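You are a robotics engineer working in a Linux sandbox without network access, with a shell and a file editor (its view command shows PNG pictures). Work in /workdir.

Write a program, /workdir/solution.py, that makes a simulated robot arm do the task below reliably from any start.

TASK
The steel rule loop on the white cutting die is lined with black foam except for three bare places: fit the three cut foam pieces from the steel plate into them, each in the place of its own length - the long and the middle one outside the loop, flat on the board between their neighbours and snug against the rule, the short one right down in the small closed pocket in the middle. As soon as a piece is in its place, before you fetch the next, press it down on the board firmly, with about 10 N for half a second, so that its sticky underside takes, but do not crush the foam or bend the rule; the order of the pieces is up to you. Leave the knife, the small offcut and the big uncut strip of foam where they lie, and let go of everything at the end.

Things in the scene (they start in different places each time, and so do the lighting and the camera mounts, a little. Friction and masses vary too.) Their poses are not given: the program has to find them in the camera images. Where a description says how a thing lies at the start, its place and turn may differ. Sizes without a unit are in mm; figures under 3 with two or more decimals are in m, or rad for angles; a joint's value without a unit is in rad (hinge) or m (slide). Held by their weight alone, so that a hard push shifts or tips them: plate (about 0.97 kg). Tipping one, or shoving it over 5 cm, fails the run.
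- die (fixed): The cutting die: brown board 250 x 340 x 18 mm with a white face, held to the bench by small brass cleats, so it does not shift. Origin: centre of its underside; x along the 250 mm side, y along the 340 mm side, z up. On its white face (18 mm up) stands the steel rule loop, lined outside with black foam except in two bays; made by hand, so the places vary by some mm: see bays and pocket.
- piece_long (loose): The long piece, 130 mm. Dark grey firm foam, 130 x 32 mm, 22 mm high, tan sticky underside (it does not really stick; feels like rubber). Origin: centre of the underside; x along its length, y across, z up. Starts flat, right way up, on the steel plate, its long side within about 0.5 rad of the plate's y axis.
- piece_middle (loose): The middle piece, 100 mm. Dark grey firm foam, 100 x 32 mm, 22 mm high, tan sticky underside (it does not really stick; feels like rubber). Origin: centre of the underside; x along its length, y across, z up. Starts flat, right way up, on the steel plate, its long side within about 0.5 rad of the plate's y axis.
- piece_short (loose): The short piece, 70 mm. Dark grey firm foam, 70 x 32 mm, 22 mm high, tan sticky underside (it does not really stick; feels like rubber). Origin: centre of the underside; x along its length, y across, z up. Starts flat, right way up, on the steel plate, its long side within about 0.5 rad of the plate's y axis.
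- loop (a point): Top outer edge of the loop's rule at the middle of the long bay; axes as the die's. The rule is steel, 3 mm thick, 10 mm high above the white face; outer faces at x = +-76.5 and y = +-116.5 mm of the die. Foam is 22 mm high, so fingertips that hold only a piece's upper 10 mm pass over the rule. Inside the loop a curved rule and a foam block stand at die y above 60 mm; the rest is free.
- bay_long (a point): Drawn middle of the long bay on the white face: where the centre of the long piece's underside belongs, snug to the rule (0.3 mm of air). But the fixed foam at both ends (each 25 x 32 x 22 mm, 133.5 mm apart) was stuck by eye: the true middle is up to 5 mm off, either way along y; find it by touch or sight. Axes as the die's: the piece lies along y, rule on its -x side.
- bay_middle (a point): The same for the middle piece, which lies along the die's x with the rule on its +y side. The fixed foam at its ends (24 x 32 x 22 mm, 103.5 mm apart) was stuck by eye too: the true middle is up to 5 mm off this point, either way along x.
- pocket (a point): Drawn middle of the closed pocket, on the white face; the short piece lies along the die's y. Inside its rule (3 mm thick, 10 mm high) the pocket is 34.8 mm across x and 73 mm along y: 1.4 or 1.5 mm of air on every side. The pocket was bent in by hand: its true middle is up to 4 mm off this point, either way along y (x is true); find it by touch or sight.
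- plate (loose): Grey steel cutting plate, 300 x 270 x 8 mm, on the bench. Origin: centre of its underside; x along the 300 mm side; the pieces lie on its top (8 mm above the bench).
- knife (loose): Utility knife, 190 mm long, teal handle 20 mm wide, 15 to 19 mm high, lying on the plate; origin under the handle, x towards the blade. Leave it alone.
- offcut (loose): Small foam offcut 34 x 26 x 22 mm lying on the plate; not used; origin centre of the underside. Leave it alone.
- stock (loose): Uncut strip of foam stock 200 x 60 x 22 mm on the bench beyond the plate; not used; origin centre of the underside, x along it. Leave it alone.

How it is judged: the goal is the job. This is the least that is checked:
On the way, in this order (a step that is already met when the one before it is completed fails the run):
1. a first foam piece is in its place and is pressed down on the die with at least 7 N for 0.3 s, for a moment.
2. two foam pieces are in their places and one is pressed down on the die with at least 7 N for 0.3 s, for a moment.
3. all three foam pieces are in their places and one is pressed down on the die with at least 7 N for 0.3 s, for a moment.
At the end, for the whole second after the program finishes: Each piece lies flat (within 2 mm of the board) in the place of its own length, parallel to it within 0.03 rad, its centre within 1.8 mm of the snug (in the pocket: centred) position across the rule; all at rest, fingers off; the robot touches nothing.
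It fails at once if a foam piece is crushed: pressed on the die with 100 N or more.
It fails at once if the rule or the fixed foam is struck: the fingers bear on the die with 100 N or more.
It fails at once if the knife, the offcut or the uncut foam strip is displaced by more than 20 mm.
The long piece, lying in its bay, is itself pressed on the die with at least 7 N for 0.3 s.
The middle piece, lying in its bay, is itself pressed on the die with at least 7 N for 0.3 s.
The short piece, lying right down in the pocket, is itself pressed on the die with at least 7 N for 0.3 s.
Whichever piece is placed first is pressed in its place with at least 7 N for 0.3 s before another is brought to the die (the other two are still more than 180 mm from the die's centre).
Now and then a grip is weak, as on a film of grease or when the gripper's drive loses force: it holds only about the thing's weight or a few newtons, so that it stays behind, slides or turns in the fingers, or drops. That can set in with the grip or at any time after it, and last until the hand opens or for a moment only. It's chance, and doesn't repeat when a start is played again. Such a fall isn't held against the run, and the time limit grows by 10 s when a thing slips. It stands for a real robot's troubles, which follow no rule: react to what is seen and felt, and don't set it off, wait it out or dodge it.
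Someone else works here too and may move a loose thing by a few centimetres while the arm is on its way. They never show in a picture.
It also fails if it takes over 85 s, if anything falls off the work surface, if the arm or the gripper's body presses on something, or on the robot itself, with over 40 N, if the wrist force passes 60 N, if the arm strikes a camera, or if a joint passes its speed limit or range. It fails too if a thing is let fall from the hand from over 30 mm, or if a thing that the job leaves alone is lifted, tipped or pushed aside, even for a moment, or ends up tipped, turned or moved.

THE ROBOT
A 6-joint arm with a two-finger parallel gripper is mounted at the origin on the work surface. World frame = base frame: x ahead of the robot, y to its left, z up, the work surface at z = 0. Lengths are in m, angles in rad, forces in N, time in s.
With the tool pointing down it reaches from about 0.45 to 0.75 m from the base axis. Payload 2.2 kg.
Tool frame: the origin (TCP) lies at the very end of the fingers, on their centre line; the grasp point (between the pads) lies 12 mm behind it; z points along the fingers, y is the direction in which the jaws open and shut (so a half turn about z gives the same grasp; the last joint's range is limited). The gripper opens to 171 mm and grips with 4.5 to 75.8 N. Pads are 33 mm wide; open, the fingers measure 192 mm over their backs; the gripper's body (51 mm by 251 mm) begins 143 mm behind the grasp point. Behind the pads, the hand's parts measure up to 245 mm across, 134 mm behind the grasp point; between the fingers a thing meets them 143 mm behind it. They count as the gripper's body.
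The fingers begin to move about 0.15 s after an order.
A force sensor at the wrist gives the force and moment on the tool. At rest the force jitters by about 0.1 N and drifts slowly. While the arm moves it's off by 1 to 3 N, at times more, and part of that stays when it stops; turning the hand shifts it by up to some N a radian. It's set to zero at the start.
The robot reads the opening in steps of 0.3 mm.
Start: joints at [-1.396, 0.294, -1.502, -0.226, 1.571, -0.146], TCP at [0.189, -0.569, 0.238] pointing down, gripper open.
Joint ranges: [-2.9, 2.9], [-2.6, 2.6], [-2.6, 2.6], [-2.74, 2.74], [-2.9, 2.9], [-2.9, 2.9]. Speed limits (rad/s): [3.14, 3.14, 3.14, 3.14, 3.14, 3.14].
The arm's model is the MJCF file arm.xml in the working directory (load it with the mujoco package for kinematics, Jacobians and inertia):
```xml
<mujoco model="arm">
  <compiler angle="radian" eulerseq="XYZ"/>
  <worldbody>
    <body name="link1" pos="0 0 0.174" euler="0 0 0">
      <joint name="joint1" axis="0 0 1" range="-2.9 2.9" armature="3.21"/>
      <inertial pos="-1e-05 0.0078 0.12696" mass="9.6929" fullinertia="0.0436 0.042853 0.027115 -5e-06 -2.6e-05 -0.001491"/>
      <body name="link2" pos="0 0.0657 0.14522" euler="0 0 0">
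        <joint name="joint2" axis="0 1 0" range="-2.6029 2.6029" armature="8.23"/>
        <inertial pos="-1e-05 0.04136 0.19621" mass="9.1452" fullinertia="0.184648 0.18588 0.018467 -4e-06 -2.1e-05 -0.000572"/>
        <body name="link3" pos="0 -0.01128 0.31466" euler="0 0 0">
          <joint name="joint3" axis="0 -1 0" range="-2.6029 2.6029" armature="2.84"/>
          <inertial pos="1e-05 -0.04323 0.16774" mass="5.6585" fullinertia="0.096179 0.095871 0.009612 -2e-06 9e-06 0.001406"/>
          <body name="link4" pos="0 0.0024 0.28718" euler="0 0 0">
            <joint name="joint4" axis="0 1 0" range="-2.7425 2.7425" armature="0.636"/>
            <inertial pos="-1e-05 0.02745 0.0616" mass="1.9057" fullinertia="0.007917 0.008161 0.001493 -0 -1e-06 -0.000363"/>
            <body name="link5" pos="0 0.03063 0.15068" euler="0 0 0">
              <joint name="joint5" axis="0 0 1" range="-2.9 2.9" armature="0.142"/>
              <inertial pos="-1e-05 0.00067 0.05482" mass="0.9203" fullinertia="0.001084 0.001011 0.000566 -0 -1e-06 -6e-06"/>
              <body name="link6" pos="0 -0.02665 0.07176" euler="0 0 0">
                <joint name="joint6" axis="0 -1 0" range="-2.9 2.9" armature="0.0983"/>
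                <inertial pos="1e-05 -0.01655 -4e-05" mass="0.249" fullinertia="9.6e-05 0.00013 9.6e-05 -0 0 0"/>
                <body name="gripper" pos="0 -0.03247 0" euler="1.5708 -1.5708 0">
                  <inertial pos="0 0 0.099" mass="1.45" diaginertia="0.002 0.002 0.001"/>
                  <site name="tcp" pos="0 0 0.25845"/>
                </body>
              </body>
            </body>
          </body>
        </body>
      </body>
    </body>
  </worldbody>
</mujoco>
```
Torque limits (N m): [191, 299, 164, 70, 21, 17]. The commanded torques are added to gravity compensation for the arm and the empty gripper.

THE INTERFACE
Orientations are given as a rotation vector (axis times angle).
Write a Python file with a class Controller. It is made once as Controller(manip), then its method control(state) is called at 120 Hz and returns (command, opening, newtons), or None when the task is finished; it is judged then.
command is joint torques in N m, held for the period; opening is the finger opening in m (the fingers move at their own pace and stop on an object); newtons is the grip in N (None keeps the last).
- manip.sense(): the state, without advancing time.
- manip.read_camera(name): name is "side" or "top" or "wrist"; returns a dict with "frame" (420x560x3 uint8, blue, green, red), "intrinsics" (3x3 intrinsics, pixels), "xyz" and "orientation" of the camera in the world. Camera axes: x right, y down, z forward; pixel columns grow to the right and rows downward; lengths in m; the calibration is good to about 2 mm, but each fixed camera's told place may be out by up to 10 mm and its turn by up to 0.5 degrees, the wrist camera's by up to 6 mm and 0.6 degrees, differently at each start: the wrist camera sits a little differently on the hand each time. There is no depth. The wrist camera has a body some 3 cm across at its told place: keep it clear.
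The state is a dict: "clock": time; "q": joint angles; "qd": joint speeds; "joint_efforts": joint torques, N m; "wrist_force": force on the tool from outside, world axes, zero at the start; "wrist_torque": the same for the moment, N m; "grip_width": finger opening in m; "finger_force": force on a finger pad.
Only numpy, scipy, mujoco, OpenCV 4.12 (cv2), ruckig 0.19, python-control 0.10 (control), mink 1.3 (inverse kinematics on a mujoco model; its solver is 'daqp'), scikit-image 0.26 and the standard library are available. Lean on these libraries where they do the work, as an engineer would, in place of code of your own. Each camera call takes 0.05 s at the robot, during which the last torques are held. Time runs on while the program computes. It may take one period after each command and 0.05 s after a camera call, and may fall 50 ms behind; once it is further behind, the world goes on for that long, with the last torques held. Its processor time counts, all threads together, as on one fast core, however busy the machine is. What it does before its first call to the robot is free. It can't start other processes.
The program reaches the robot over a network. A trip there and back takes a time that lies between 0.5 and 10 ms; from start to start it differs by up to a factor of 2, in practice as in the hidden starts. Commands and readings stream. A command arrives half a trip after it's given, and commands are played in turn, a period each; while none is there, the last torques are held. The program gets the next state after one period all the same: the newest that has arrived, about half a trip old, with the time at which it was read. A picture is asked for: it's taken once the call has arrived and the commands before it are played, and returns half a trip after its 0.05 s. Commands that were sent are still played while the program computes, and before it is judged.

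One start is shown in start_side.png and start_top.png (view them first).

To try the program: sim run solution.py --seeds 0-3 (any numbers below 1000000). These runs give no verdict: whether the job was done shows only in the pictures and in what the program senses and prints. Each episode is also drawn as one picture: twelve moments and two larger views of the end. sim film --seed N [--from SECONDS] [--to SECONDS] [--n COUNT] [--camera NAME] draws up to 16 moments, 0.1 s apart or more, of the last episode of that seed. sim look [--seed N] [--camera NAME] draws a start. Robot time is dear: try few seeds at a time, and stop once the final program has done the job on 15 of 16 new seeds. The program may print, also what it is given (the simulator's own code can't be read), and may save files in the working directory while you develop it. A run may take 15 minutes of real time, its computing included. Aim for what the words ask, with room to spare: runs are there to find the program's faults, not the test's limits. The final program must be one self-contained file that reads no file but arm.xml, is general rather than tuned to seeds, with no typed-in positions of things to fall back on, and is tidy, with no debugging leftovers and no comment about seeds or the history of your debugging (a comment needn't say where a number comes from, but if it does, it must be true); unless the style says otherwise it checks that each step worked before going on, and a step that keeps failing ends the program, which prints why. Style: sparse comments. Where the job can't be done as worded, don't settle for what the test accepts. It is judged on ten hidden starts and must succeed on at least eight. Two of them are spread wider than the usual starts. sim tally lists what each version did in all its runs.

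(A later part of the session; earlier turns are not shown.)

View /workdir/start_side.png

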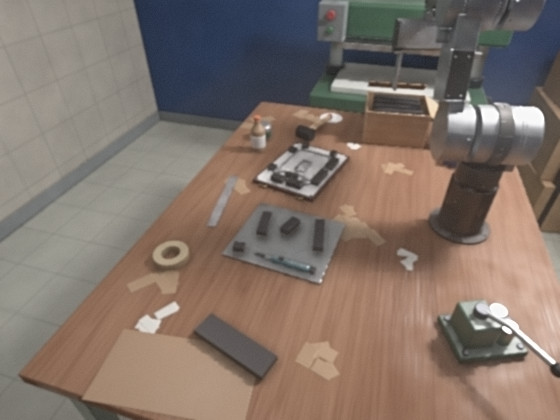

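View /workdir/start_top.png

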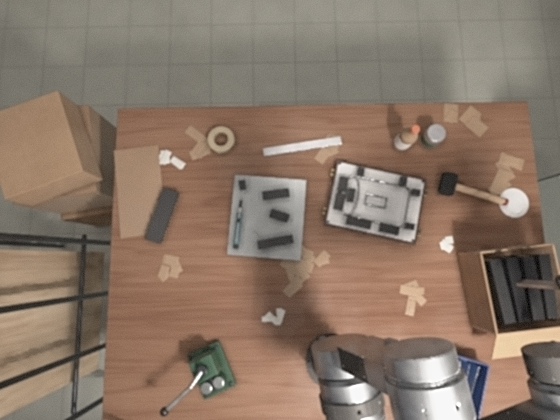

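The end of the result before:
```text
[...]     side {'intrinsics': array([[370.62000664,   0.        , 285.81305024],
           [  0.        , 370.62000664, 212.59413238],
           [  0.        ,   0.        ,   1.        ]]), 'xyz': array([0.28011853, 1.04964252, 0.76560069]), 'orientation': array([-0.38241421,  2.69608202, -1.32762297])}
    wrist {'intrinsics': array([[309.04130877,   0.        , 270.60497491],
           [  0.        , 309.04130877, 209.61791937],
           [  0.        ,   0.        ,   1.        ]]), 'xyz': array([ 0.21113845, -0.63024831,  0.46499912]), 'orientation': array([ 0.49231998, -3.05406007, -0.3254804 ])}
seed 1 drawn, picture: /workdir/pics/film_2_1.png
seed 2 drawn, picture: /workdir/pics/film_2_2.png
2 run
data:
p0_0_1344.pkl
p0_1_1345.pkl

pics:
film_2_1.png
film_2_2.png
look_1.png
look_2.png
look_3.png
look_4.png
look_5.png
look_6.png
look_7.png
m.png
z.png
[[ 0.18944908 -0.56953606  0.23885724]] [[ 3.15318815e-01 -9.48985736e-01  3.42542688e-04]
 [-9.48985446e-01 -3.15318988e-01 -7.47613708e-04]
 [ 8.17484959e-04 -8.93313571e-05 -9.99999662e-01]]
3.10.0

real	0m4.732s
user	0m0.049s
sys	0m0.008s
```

```bash
cd /workdir; cat > t0.py <<'E'
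import mujoco,numpy as np,pickle,glob,cv2
from scipy.spatial.transform import Rotation as R
np.set_printoptions(precision=5,suppress=True)
m=mujoco.MjModel.from_xml_path('arm.xml');d=mujoco.MjData(m)
for f in sorted(glob.glob('data/p0*')):
    D=pickle.load(open(f,'rb'));d.qpos[:]=D['st']['q'];mujoco.mj_forward(m,d)
    p=d.site_xpos[0];Rt=d.site_xmat[0].reshape(3,3)
    w=D['wrist'];Rc=R.from_rotvec(w['orientation']).as_matrix()
    print(p,Rt.T@(w['xyz']-p));print(Rt.T@Rc, D['st']['clock'])
    for y in(-.0857,0,.0857):
        c=Rc.T@(p+Rt@[0,y,0]-w['xyz']);print(w['intrinsics']@c/c[2])
    t=D['top'];Rc=R.from_rotvec(t['orientation']).as_matrix()
    for uv in [(335,235),(227,233),(373,205),(265,219)]:
        r=Rc@np.linalg.solve(t['intrinsics'],[*uv,1]);print(uv,t['xyz']+r*(0.018-t['xyz'][2])/r[2])
ims=[pickle.load(open(f,'rb'))['wrist']['frame'] for f in sorted(glob.glob('data/p0*'))]
cv2.imwrite('pics/m.png',cv2.resize(np.hstack(ims),None,fx=1.6,fy=1.6))
E
python t0.py
```

View /workdir/pics/m.png

```text
[ 0.18802 -0.56286  0.22723] [ 0.06546 -0.00155 -0.23943]
[[-0.00139 -0.98243 -0.18664]
 [ 1.      -0.00154  0.00061]
 [-0.00089 -0.18664  0.98243]] 0.1833
[165.32886 234.29564   1.     ]
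[272.38751 234.12599   1.     ]
[379.40073 233.95642   1.     ]
(335, 235) [ 0.43812 -0.05187  0.018  ]
(227, 233) [0.43913 0.33817 0.018  ]
(373, 205) [ 0.55061 -0.19302  0.018  ]
(265, 219) [0.49212 0.20254 0.018  ]
[ 0.18802 -0.56286  0.22723] [ 0.06547 -0.00154 -0.23942]
[[-0.00139 -0.98243 -0.18664]
 [ 1.      -0.00153  0.00061]
 [-0.00089 -0.18664  0.98243]] 0.1833
[165.31694 234.30812   1.     ]
[272.37798 234.13945   1.     ]
[379.39348 233.97086   1.     ]
(335, 235) [ 0.43116 -0.01888  0.018  ]
(227, 233) [0.43852 0.37267 0.018  ]
(373, 205) [ 0.54016 -0.15862  0.018  ]
(265, 219) [0.48961 0.23432 0.018  ]
```

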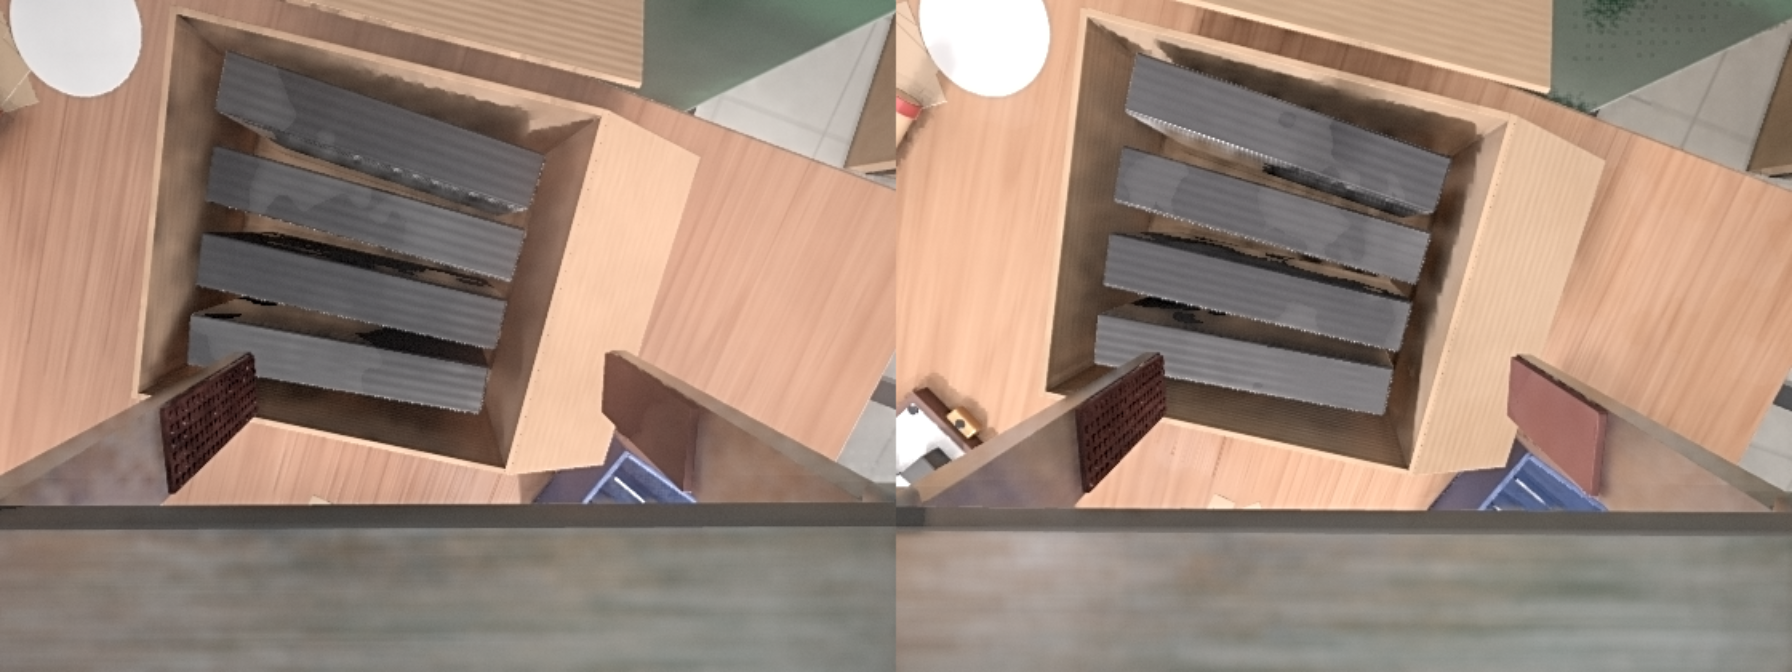

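```bash
cd /workdir; cat > probe1.py <<'E'
import numpy as np, pickle, os, mujoco, cv2
from ruckig import Ruckig, InputParameter, Trajectory, Synchronization
from scipy.spatial.transform import Rotation
DT=1/120
def tool_rot(yaw):
    c,s=np.cos(yaw),np.sin(yaw); return np.array([[c,s,0],[s,-c,0],[0,0,-1.]])
class Controller:
    def __init__(s, m):
        s.m=m; s.M=mujoco.MjModel.from_xml_path('arm.xml'); s.M.opt.gravity[:]=0; s.d=mujoco.MjData(s.M)
        s.g=None; s.log=[]; s.pics=[]; s.open=0.171; s.N=20; s.I=np.zeros(6); s.hold=False
    def fk(s,q):
        s.d.qpos[:]=q; mujoco.mj_kinematics(s.M,s.d); mujoco.mj_comPos(s.M,s.d)
        J=np.zeros((6,6)); mujoco.mj_jacSite(s.M,s.d,J[:3],J[3:],0)
        return s.d.site_xpos[0].copy(), s.d.site_xmat[0].reshape(3,3).copy(), J
    def ik(s,x,q):
        for _ in range(3):
            p,R,J=s.fk(q); q=q+np.linalg.solve(J,np.r_[x[:3]-p,cv2.Rodrigues(tool_rot(x[3])@R.T)[0].ravel()])
        return q
    def move(s,x,v=0.4):
        cyl=lambda x:[np.hypot(x[0],x[1]),np.arctan2(x[1],x[0]),x[2],x[3]]
        i=InputParameter(4); i.current_position=cyl(s.x); i.target_position=cyl(x)
        i.max_velocity=[v,v/.55,v,1.8]; i.max_acceleration=[1.2,2,1.2,6]; i.max_jerk=[8,14,8,40]; i.synchronization=Synchronization.Phase
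        t=Trajectory(4); Ruckig(4).calculate(i,t)
        for k in np.arange(DT,t.duration+DT,DT):
            r,a,z,y=t.at_time(min(k,t.duration))[0]; s.x=np.array([r*np.cos(a),r*np.sin(a),z,y]); yield
    def wait(s,t):
        for _ in range(int(t/DT)): yield
    def snap(s,n='wrist'):
        c=s.m.read_camera(n); c['q']=s.st['q']; c['q2']=s.m.sense()['q']; c['name']=n; c['t']=s.st['clock']; s.pics.append(c)
    def run(s):
        s.snap('top')
        yield
        die=np.array([0.438,-0.052]); a=0.62
        for dx,dy,z,y in [(0,0,.2,a-1.57),(0,0,.12,a-1.57),(0,0,.12,a),(0,0,.12,a+1.57),(0.0928,0,.06,a+1.57),(0,-.133,.06,a)]:
            p=die+[dx*np.cos(a)-dy*np.sin(a),dx*np.sin(a)+dy*np.cos(a)]
            yield from s.move([*p,z,y]); yield from s.wait(.5); s.snap(); yield from s.wait(.1)
        for x in ([.44,.33,.16,0.6],[.44,.31,.07,1.9]):
            yield from s.move([*s.x[:2],.1,s.x[3]])
            yield from s.move(x); yield from s.wait(.5); s.snap(); yield
        s.snap('top'); s.snap('side')
        for o in (0.06,0.032,0):
            s.open=o; yield from s.wait(1.3); s.snap()
        pickle.dump((s.log,s.pics),open('/workdir/data/p1.pkl','wb'))
    def control(s, st):
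        s.st=st; q=st['q']; p,R,J=s.fk(q)
        if s.g is None:
            s.x=np.r_[p,np.arctan2(R[1,0],R[0,0])]; s.qr=s.ik(s.x,q); s.vr=np.zeros(6); s.g=s.run()
        try: next(s.g)
        except StopIteration: return None
        qr=s.ik(s.x,s.qr); vr=(qr-s.qr)/DT; ar=(vr-s.vr)/DT
        e=s.qr-q; ed=s.vr-st['qd']; s.qr,s.vr=qr,vr
        w=22; s.I+=e*DT*w*w*5
        s.fk(q); mujoco.mj_forward(s.M,s.d); tau=np.zeros(6); mujoco.mj_mulM(s.M,s.d,tau,ar+w*w*e+1.6*w*ed+s.I)
        s.log.append(np.r_[st['clock'],q,st['qd'],qr,vr,tau,p,s.x,st['wrist_force'],st['grip_width'],st['finger_force'],st['joint_efforts']])
        return tau,s.open,s.N
E
sim run probe1.py --seeds 1; python -c "import matplotlib; print(matplotlib.__version__)"
python -c "
import pickle,cv2,numpy as np
l,p=pickle.load(open('data/p1.pkl','rb'))
im=[c['frame'] for c in p[1:]]; im=im[:9]+im[10:]
cv2.imwrite('pics/m.png',np.vstack([np.hstack(im[i:i+3]) for i in (0,3,6,9)]))"
```

View /workdir/pics/m.png

```text
seed 1: ran (22.11 s)
  peaks (forces smoothed over 0.04 s; joint_speed as a share of its limit): {'wrist_N': 3.33, 'joint_speed': 0.59}
seed 1 drawn, picture: /workdir/pics/film_3_1.png
1 run
3.11.2
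```

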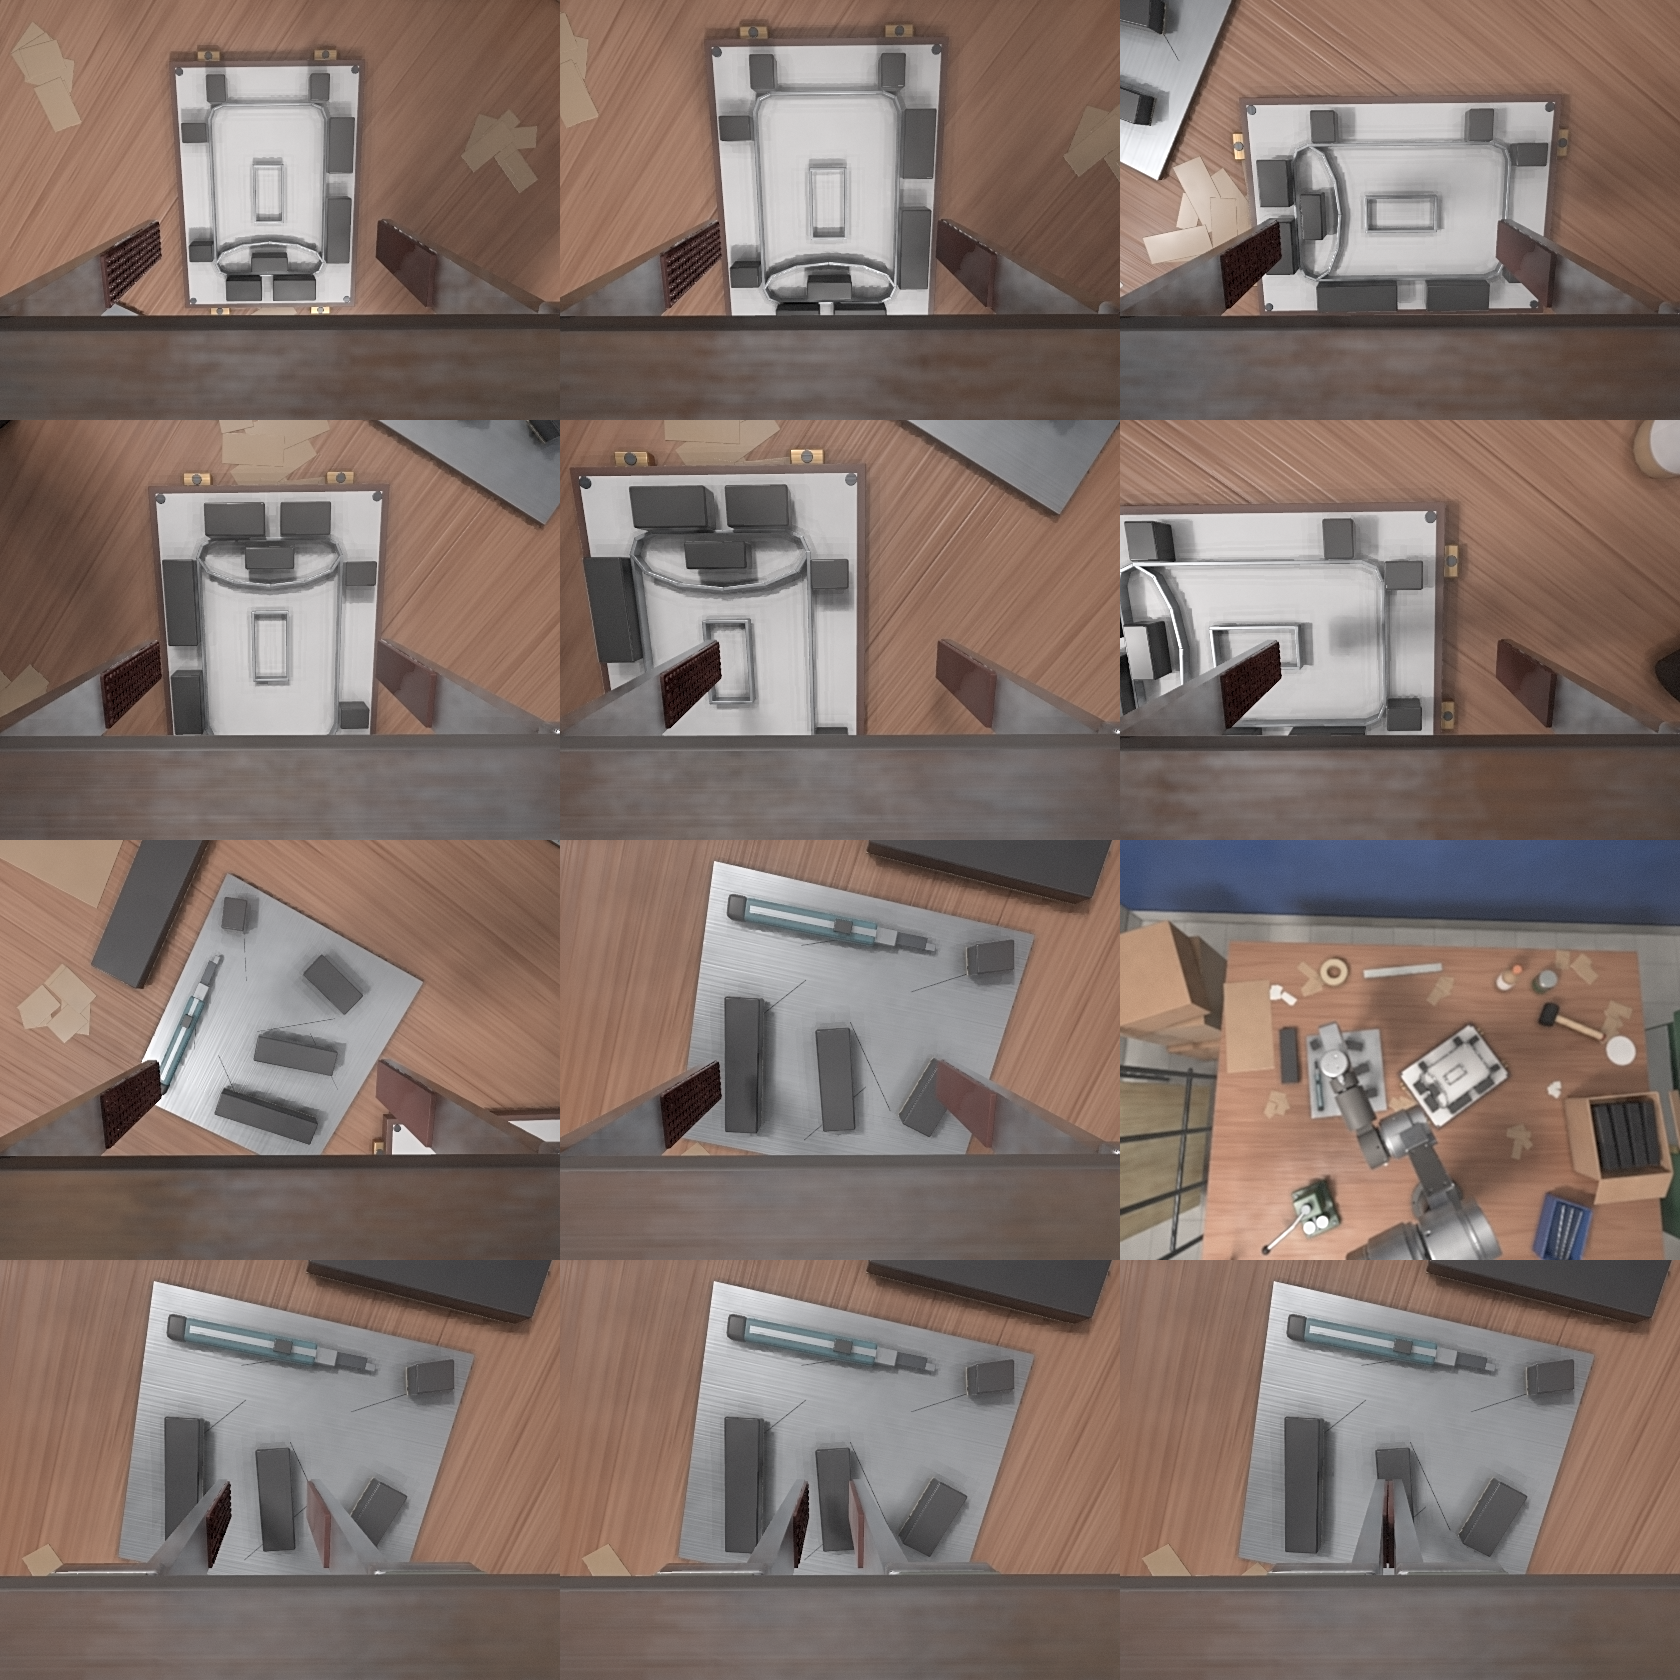

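```bash
cd /workdir; cat > t1.py <<'E'
import pickle,cv2,numpy as np,matplotlib.pyplot as plt
l,p=pickle.load(open('data/p1.pkl','rb'));l=np.array(l)
t=l[:,0];q=l[:,1:7];qd=l[:,7:13];qr=l[:,13:19];vr=l[:,19:25];tau=l[:,25:31];P=l[:,31:34];X=l[:,34:38];F=l[:,38:41]
f,a=plt.subplots(6,1,figsize=(18,15))
a[0].plot(t[1:],(P[1:]-X[:-1,:3])*1e3);a[0].set_ylim(-2,2);a[1].plot(t[1:],(q[1:]-qr[:-1])*1e3);a[1].legend('123456');a[2].plot(t,tau);a[3].plot(t,F);a[4].plot(t,l[:,41]);a[4].plot(t[1:],np.diff(t));a[5].plot(t,tau[:,3:])
for x in a:x.grid()
plt.tight_layout();plt.savefig('pics/m.png',dpi=90)
z=lambda i,r:cv2.resize(p[i]['frame'][r[0]:r[1],r[2]:r[3]],None,fx=4,fy=4,interpolation=cv2.INTER_CUBIC)
cv2.imwrite('pics/z.png',np.vstack([np.hstack([z(2,(20,320,140,400)),z(5,(20,320,120,320))]),np.hstack([z(8,(150,320,150,410)),z(3,(90,260,180,380))])]))
E
python t1.py
```

View /workdir/pics/m.png

View /workdir/pics/z.png

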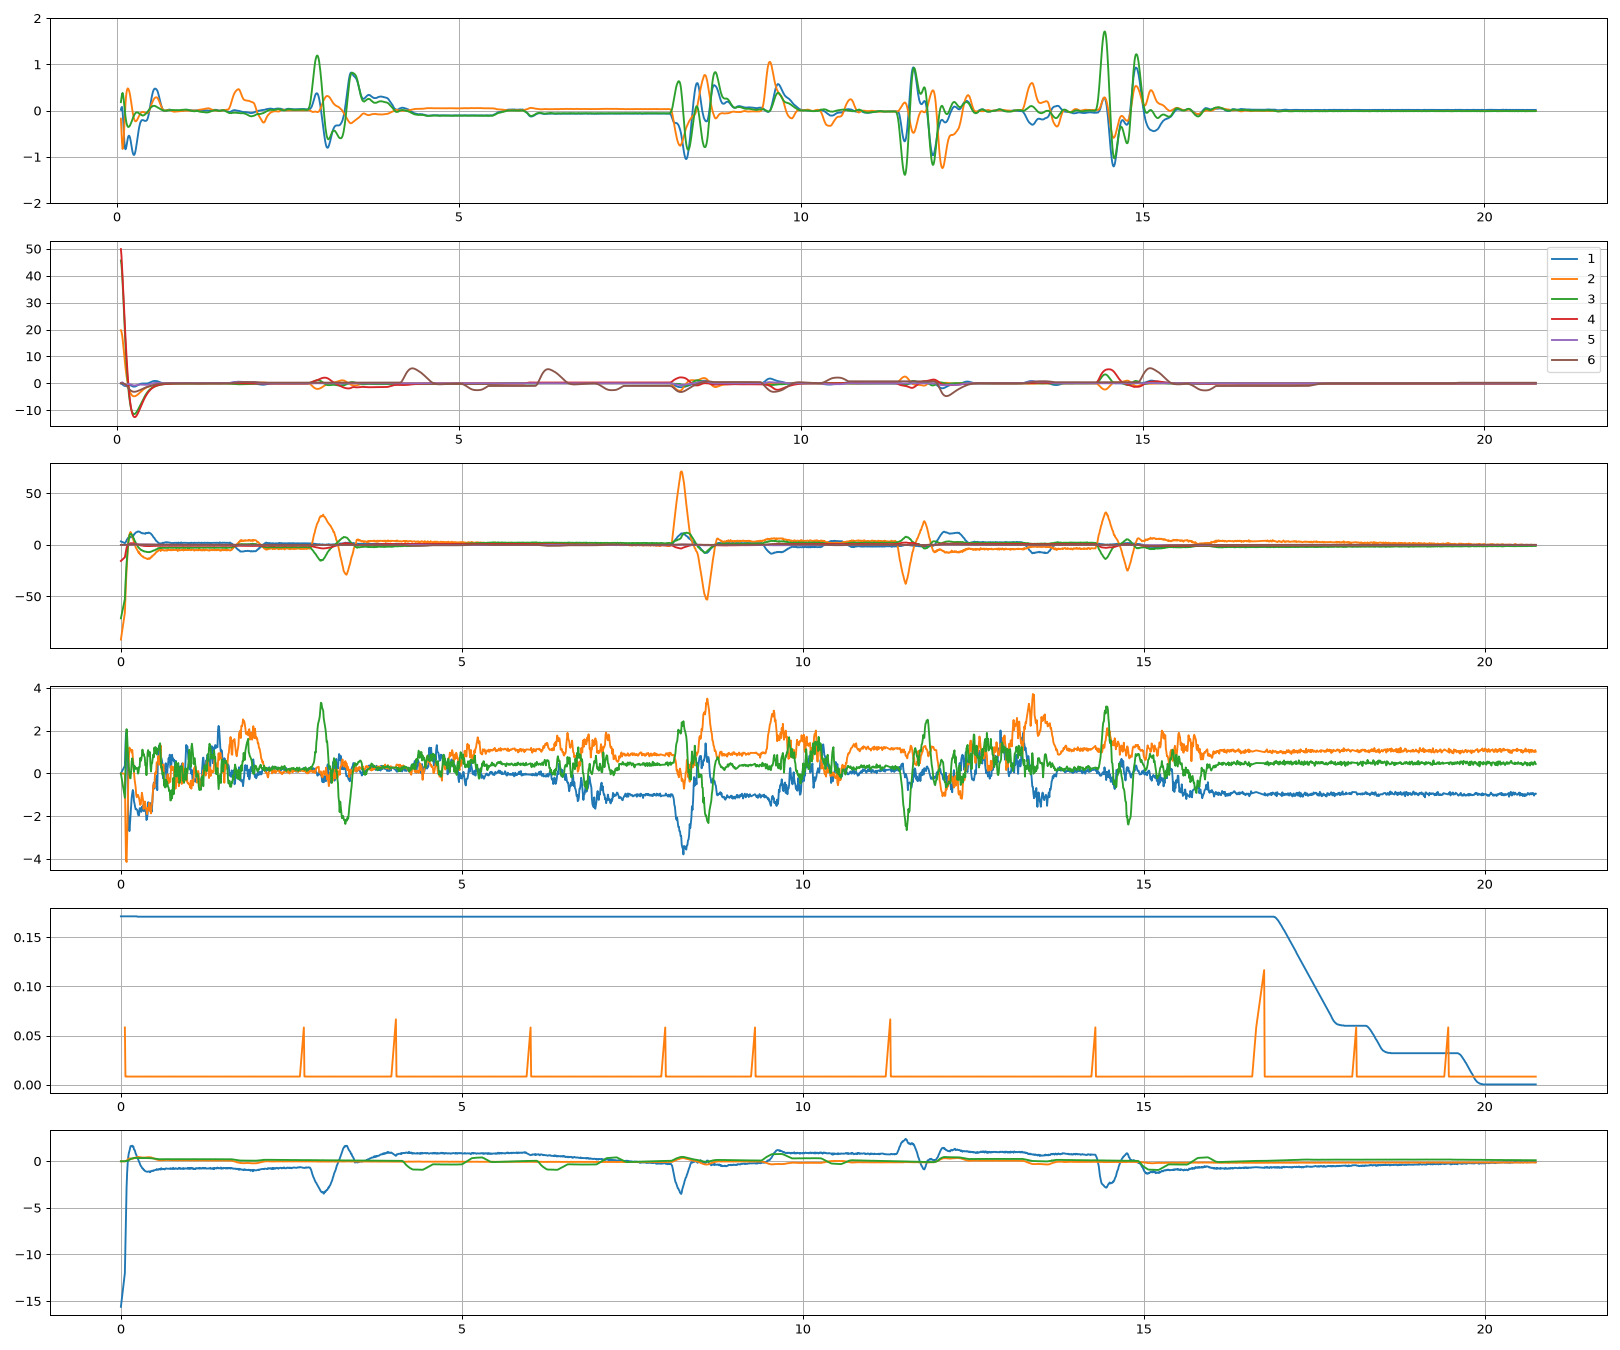

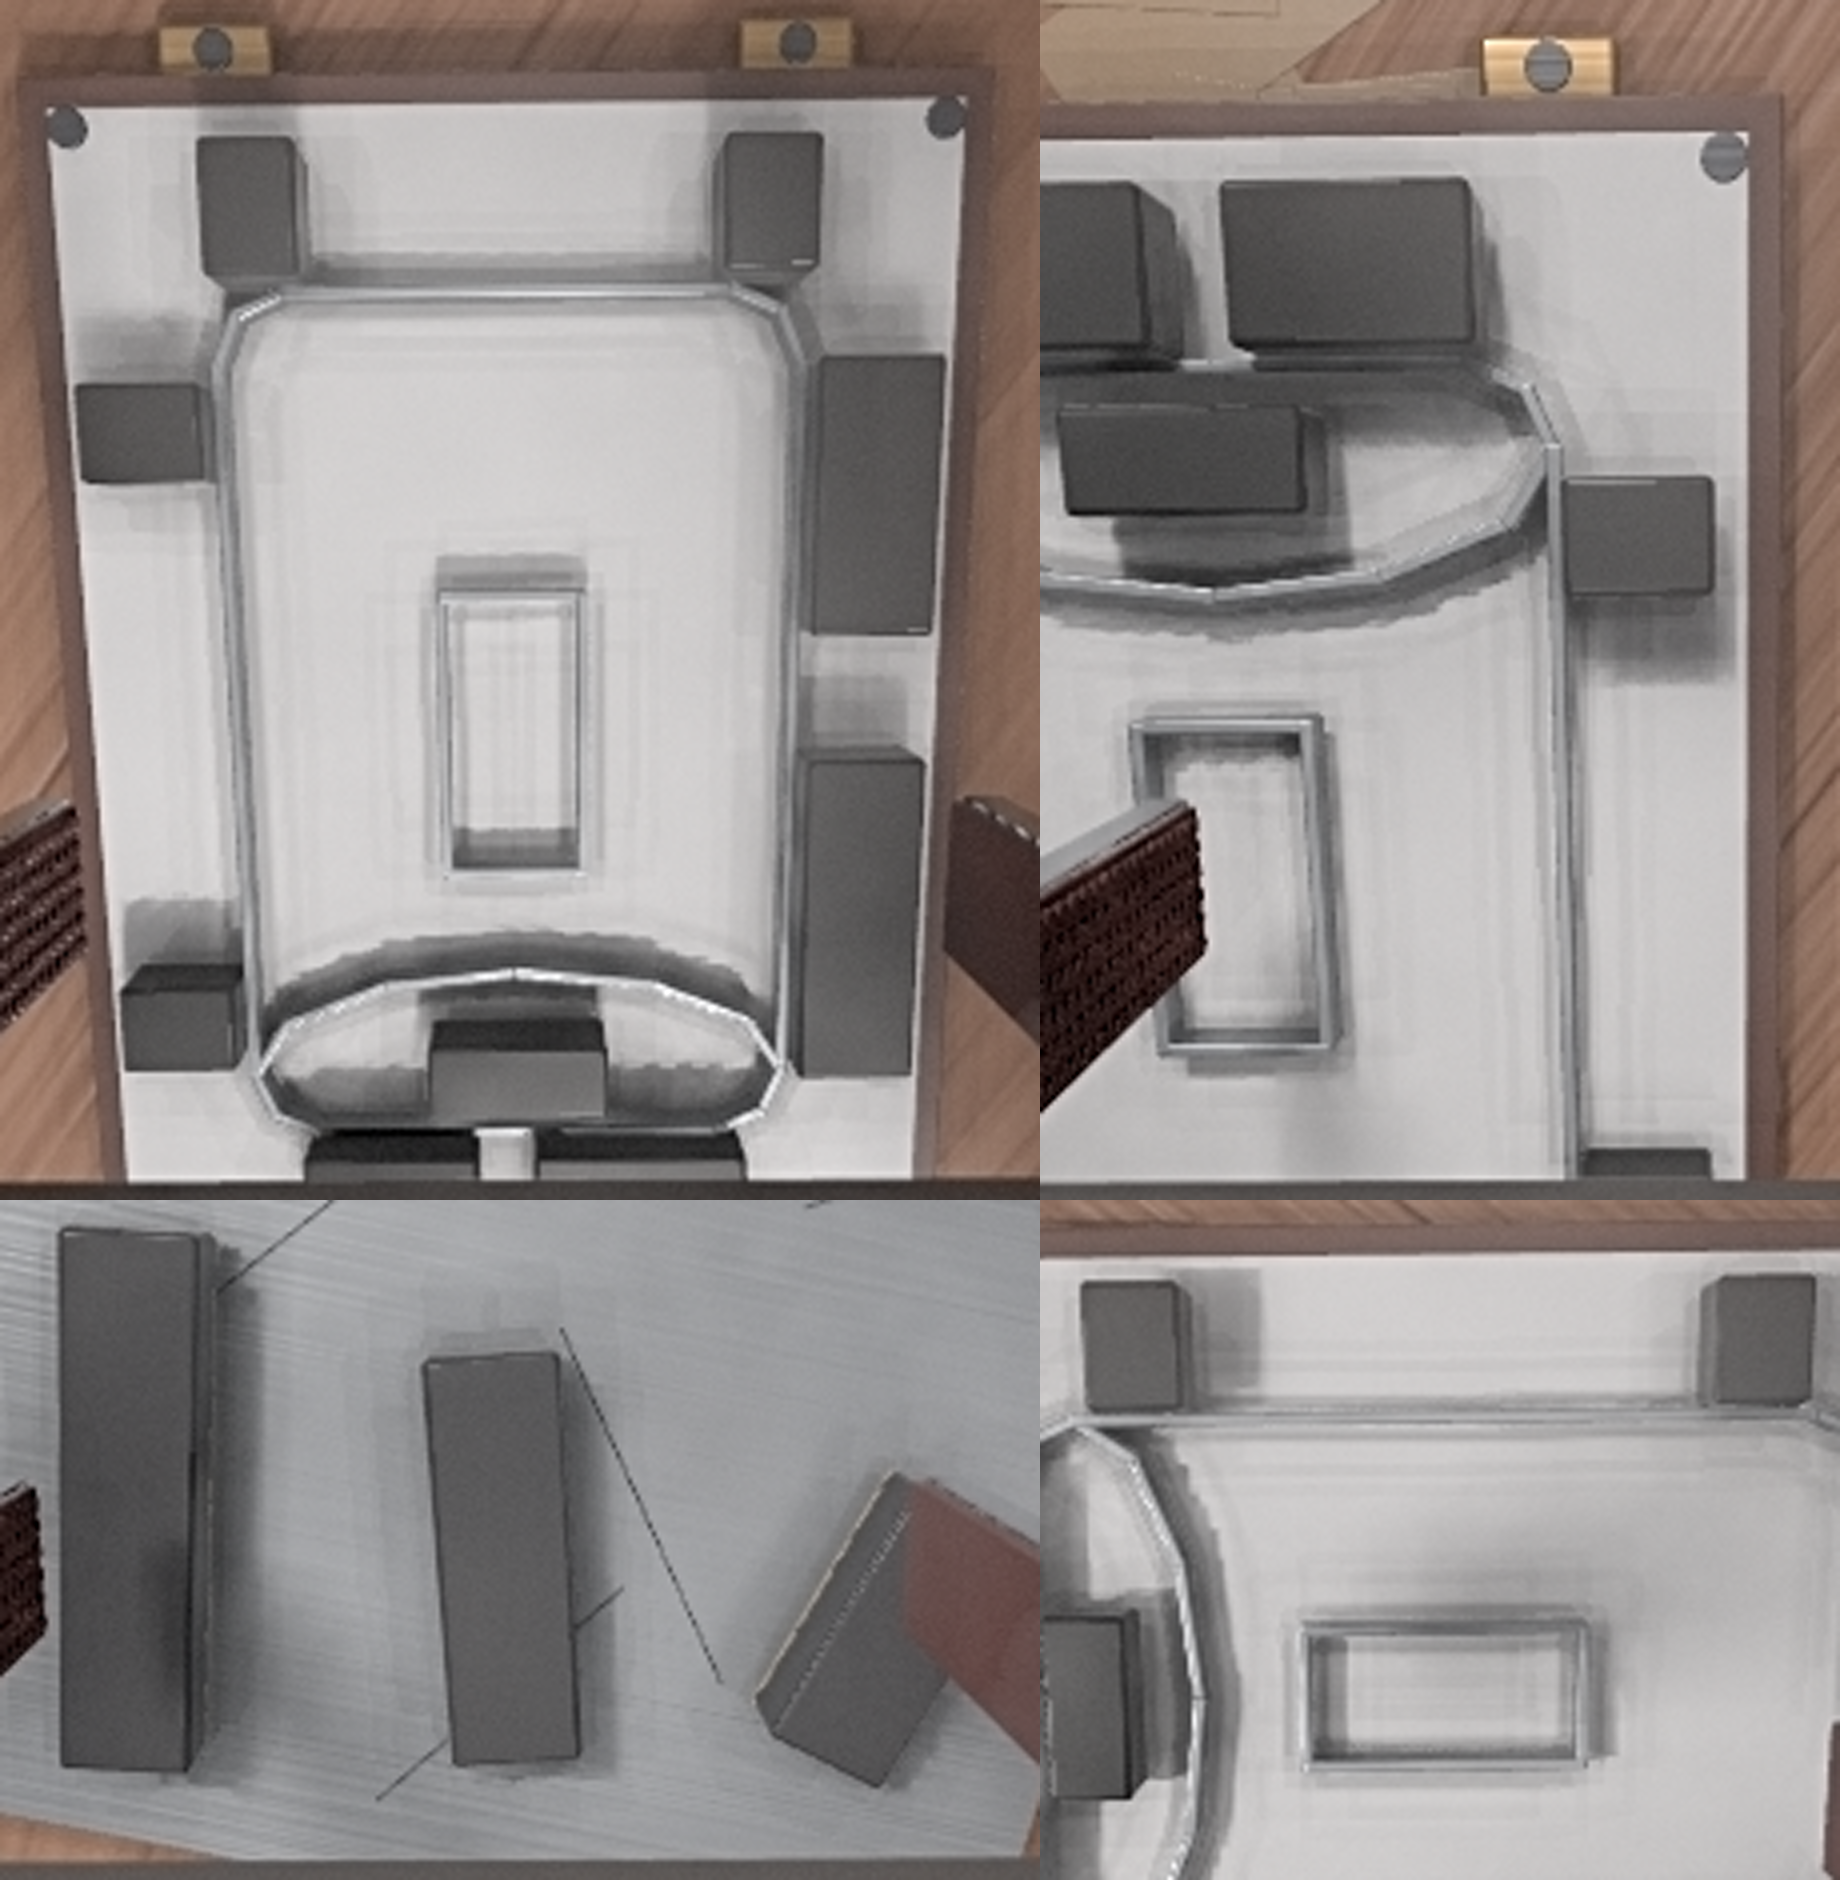

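```bash
cd /workdir; cat > t2.py <<'E'
import pickle,cv2,numpy as np,mujoco
from scipy.spatial.transform import Rotation as Ro
from scipy.optimize import least_squares
from scipy.ndimage import map_coordinates,gaussian_filter1d
np.set_printoptions(precision=3,suppress=True,linewidth=150)
l,p=pickle.load(open('data/p1.pkl','rb'))
m=mujoco.MjModel.from_xml_path('arm.xml');d=mujoco.MjData(m)
V=p[1:7]
for c in p:
  if c['name']=='wrist':
    d.qpos[:]=c['q'];mujoco.mj_forward(m,d);c['p']=d.site_xpos[0].copy();c['R']=d.site_xmat[0].reshape(3,3).copy()
    c['Rc']=Ro.from_rotvec(c['orientation']).as_matrix();c['g']=c['frame'].min(2).astype(float)
    print(c['R'].T@(c['xyz']-c['p'])*1e3,Ro.from_matrix(c['R'].T@c['Rc']).as_rotvec()*1e3)
def cam(c,x): return c['xyz']+c['Rc']@x[3:6], c['Rc']@Ro.from_rotvec(x[6:9]).as_matrix()
def Rz(a): return Ro.from_rotvec([0,0,a]).as_matrix()
def proj(c,x,P):
    o,R=cam(c,x);Q=(P@Rz(x[2]).T+[x[0],x[1],0]-o)@R;n=Q[...,:2]/Q[...,2:]
    n=n*(1+x[11]*(n**2).sum(-1,keepdims=True))*(1+x[12]);K=c['intrinsics'];return n*K[0,0]+K[:2,2]
def back(c,x,uv,z):
    o,R=cam(c,x);K=c['intrinsics'];n0=(uv-K[:2,2])/K[0,0]/(1+x[12]);n=n0
    for _ in range(4): n=n0/(1+x[11]*(n**2).sum(-1,keepdims=True))
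    r=np.c_[n,np.ones(len(n))]@R.T;return (o+r*((z-o[2])/r[:,2:])-[x[0],x[1],0])@Rz(x[2])
def fit(free):
  x=np.r_[.438,-.052,.62,np.zeros(6),.117,.162,0,0]
  for rng in (.012,.004,.003):
    obs=[]
    for c in V:
      for ax in (0,1):
        for sg in (-1,1):
            t=np.linspace(-1,1,50)*(x[10-ax]-.02);s=np.arange(-rng,rng,.0002)
            P=np.zeros((len(t),len(s),3));P[...,ax]=sg*(x[9+ax]+s);P[...,1-ax]=t[:,None];P[...,2]=.018
            uv=proj(c,x,P);I=map_coordinates(c['g'],[uv[...,1],uv[...,0]],order=1)
            G=-gaussian_filter1d(I,4,axis=1,order=1);k=G.argmax(1).clip(1,len(s)-2);i=np.arange(len(t))
            a,b,e=G[i,k-1],G[i,k],G[i,k+1];f=(.5*(a-e)/(a-2*b+e-1e-9)).clip(-1,1)
            u=uv[i,k]+f[:,None]*(uv[i,k+1]-uv[i,k])
            ok=(b>3)&(u[:,1]<305)&(u[:,1]>4)&(u[:,0]>4)&(u[:,0]<555)&~((u[:,1]>210)&(abs(u[:,0]-270)>100))
            if ok.any():obs.append((c,ax,sg,u[ok]))
    def res(y,sep=False):
        z=x.copy();z[free]=y;r=[(sg*back(c,z,u,.018)[:,ax]-z[9+ax])*1e3 for c,ax,sg,u in obs]
        return r if sep else np.concatenate(r)
    r=least_squares(res,x[free],loss='cauchy',f_scale=rng*100,x_scale=1e-3);x[free]=r.x
  print(x*1e3,np.median(abs(r.fun)),len(r.fun));print(np.array([np.median(a) for a in res(r.x,True)]))
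  return x
fit(np.arange(13));fit(np.arange(12));x=fit(np.arange(11))
out=[]
for z in (.028,.040):
  row=[]
  for c in V[1:4]:
    X,Y=np.meshgrid(np.arange(-.13,.13,.0004),np.arange(.175,-.175,-.0004));uv=proj(c,x,np.dstack([X,Y,X*0+z])).astype('f4')
    im=cv2.remap(c['frame'],uv[...,0],uv[...,1],cv2.INTER_CUBIC)
    T=lambda a,b:(int(round((a+130)/.4)),int(round((175-b)/.4)))
    cv2.rectangle(im,T(-76.5,-116.5),T(76.5,116.5),(0,0,255));cv2.rectangle(im,T(-17.4,-36.5),T(17.4,36.5),(0,0,255))
    cv2.rectangle(im,T(76.8,-66.75),T(108.8,66.75),(0,255,0));cv2.rectangle(im,T(-51.75,-116.8),T(51.75,-148.8),(0,255,0))
    row.append(im)
  out.append(np.hstack(row))
cv2.imwrite('pics/m.png',np.vstack(out))
E
python t2.py
```

View /workdir/pics/m.png

```text
[  65.455   -1.54  -239.33 ] [-148.16  -147.01  1567.235]
[  65.454   -1.538 -239.322] [-148.193 -147.017 1567.24 ]
[  65.455   -1.536 -239.334] [-148.16  -147.006 1567.244]
[  65.458   -1.538 -239.331] [-148.157 -147.015 1567.233]
[  65.454   -1.54  -239.33 ] [-148.157 -147.016 1567.239]
[  65.457   -1.539 -239.333] [-148.158 -147.005 1567.242]
[  65.455   -1.54  -239.333] [-148.157 -147.005 1567.237]
[  65.456   -1.54  -239.33 ] [-148.16  -147.012 1567.237]
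[  65.455   -1.54  -239.33 ] [-148.16  -147.012 1567.236]
[  65.457   -1.539 -239.331] [-148.16  -147.011 1567.24 ]
[  65.454   -1.539 -239.333] [-148.164 -147.01  1567.24 ]
[446.466 -61.78  627.809   2.49   -2.781   1.315   3.158   1.72    2.48  117.061 161.974  -2.192   0.466] 0.08870921942509546 697
[-0.064  0.011  0.017  0.032  0.083  0.    -0.021 -0.006  0.049 -0.136  0.086  0.028  0.016 -0.109  0.012  0.    -0.002 -0.004]
[446.467 -61.781 627.737   2.549  -2.795   1.428   3.134   1.583   2.505 117.079 161.997  -2.23    0.   ] 0.08777892700467804 697
[-0.057  0.019  0.026  0.039  0.087 -0.009 -0.024 -0.008  0.044 -0.138  0.08   0.025  0.015 -0.111  0.014 -0.    -0.001 -0.008]
[446.473 -61.776 627.613   2.774  -2.751   0.936   3.231   1.035   2.556 117.186 162.127   0.      0.   ] 0.08729377327844345 698
[-0.076  0.035  0.017  0.022  0.137 -0.013 -0.022 -0.012  0.043 -0.116  0.104  0.045  0.025 -0.114  0.003  0.003  0.011 -0.007]
```

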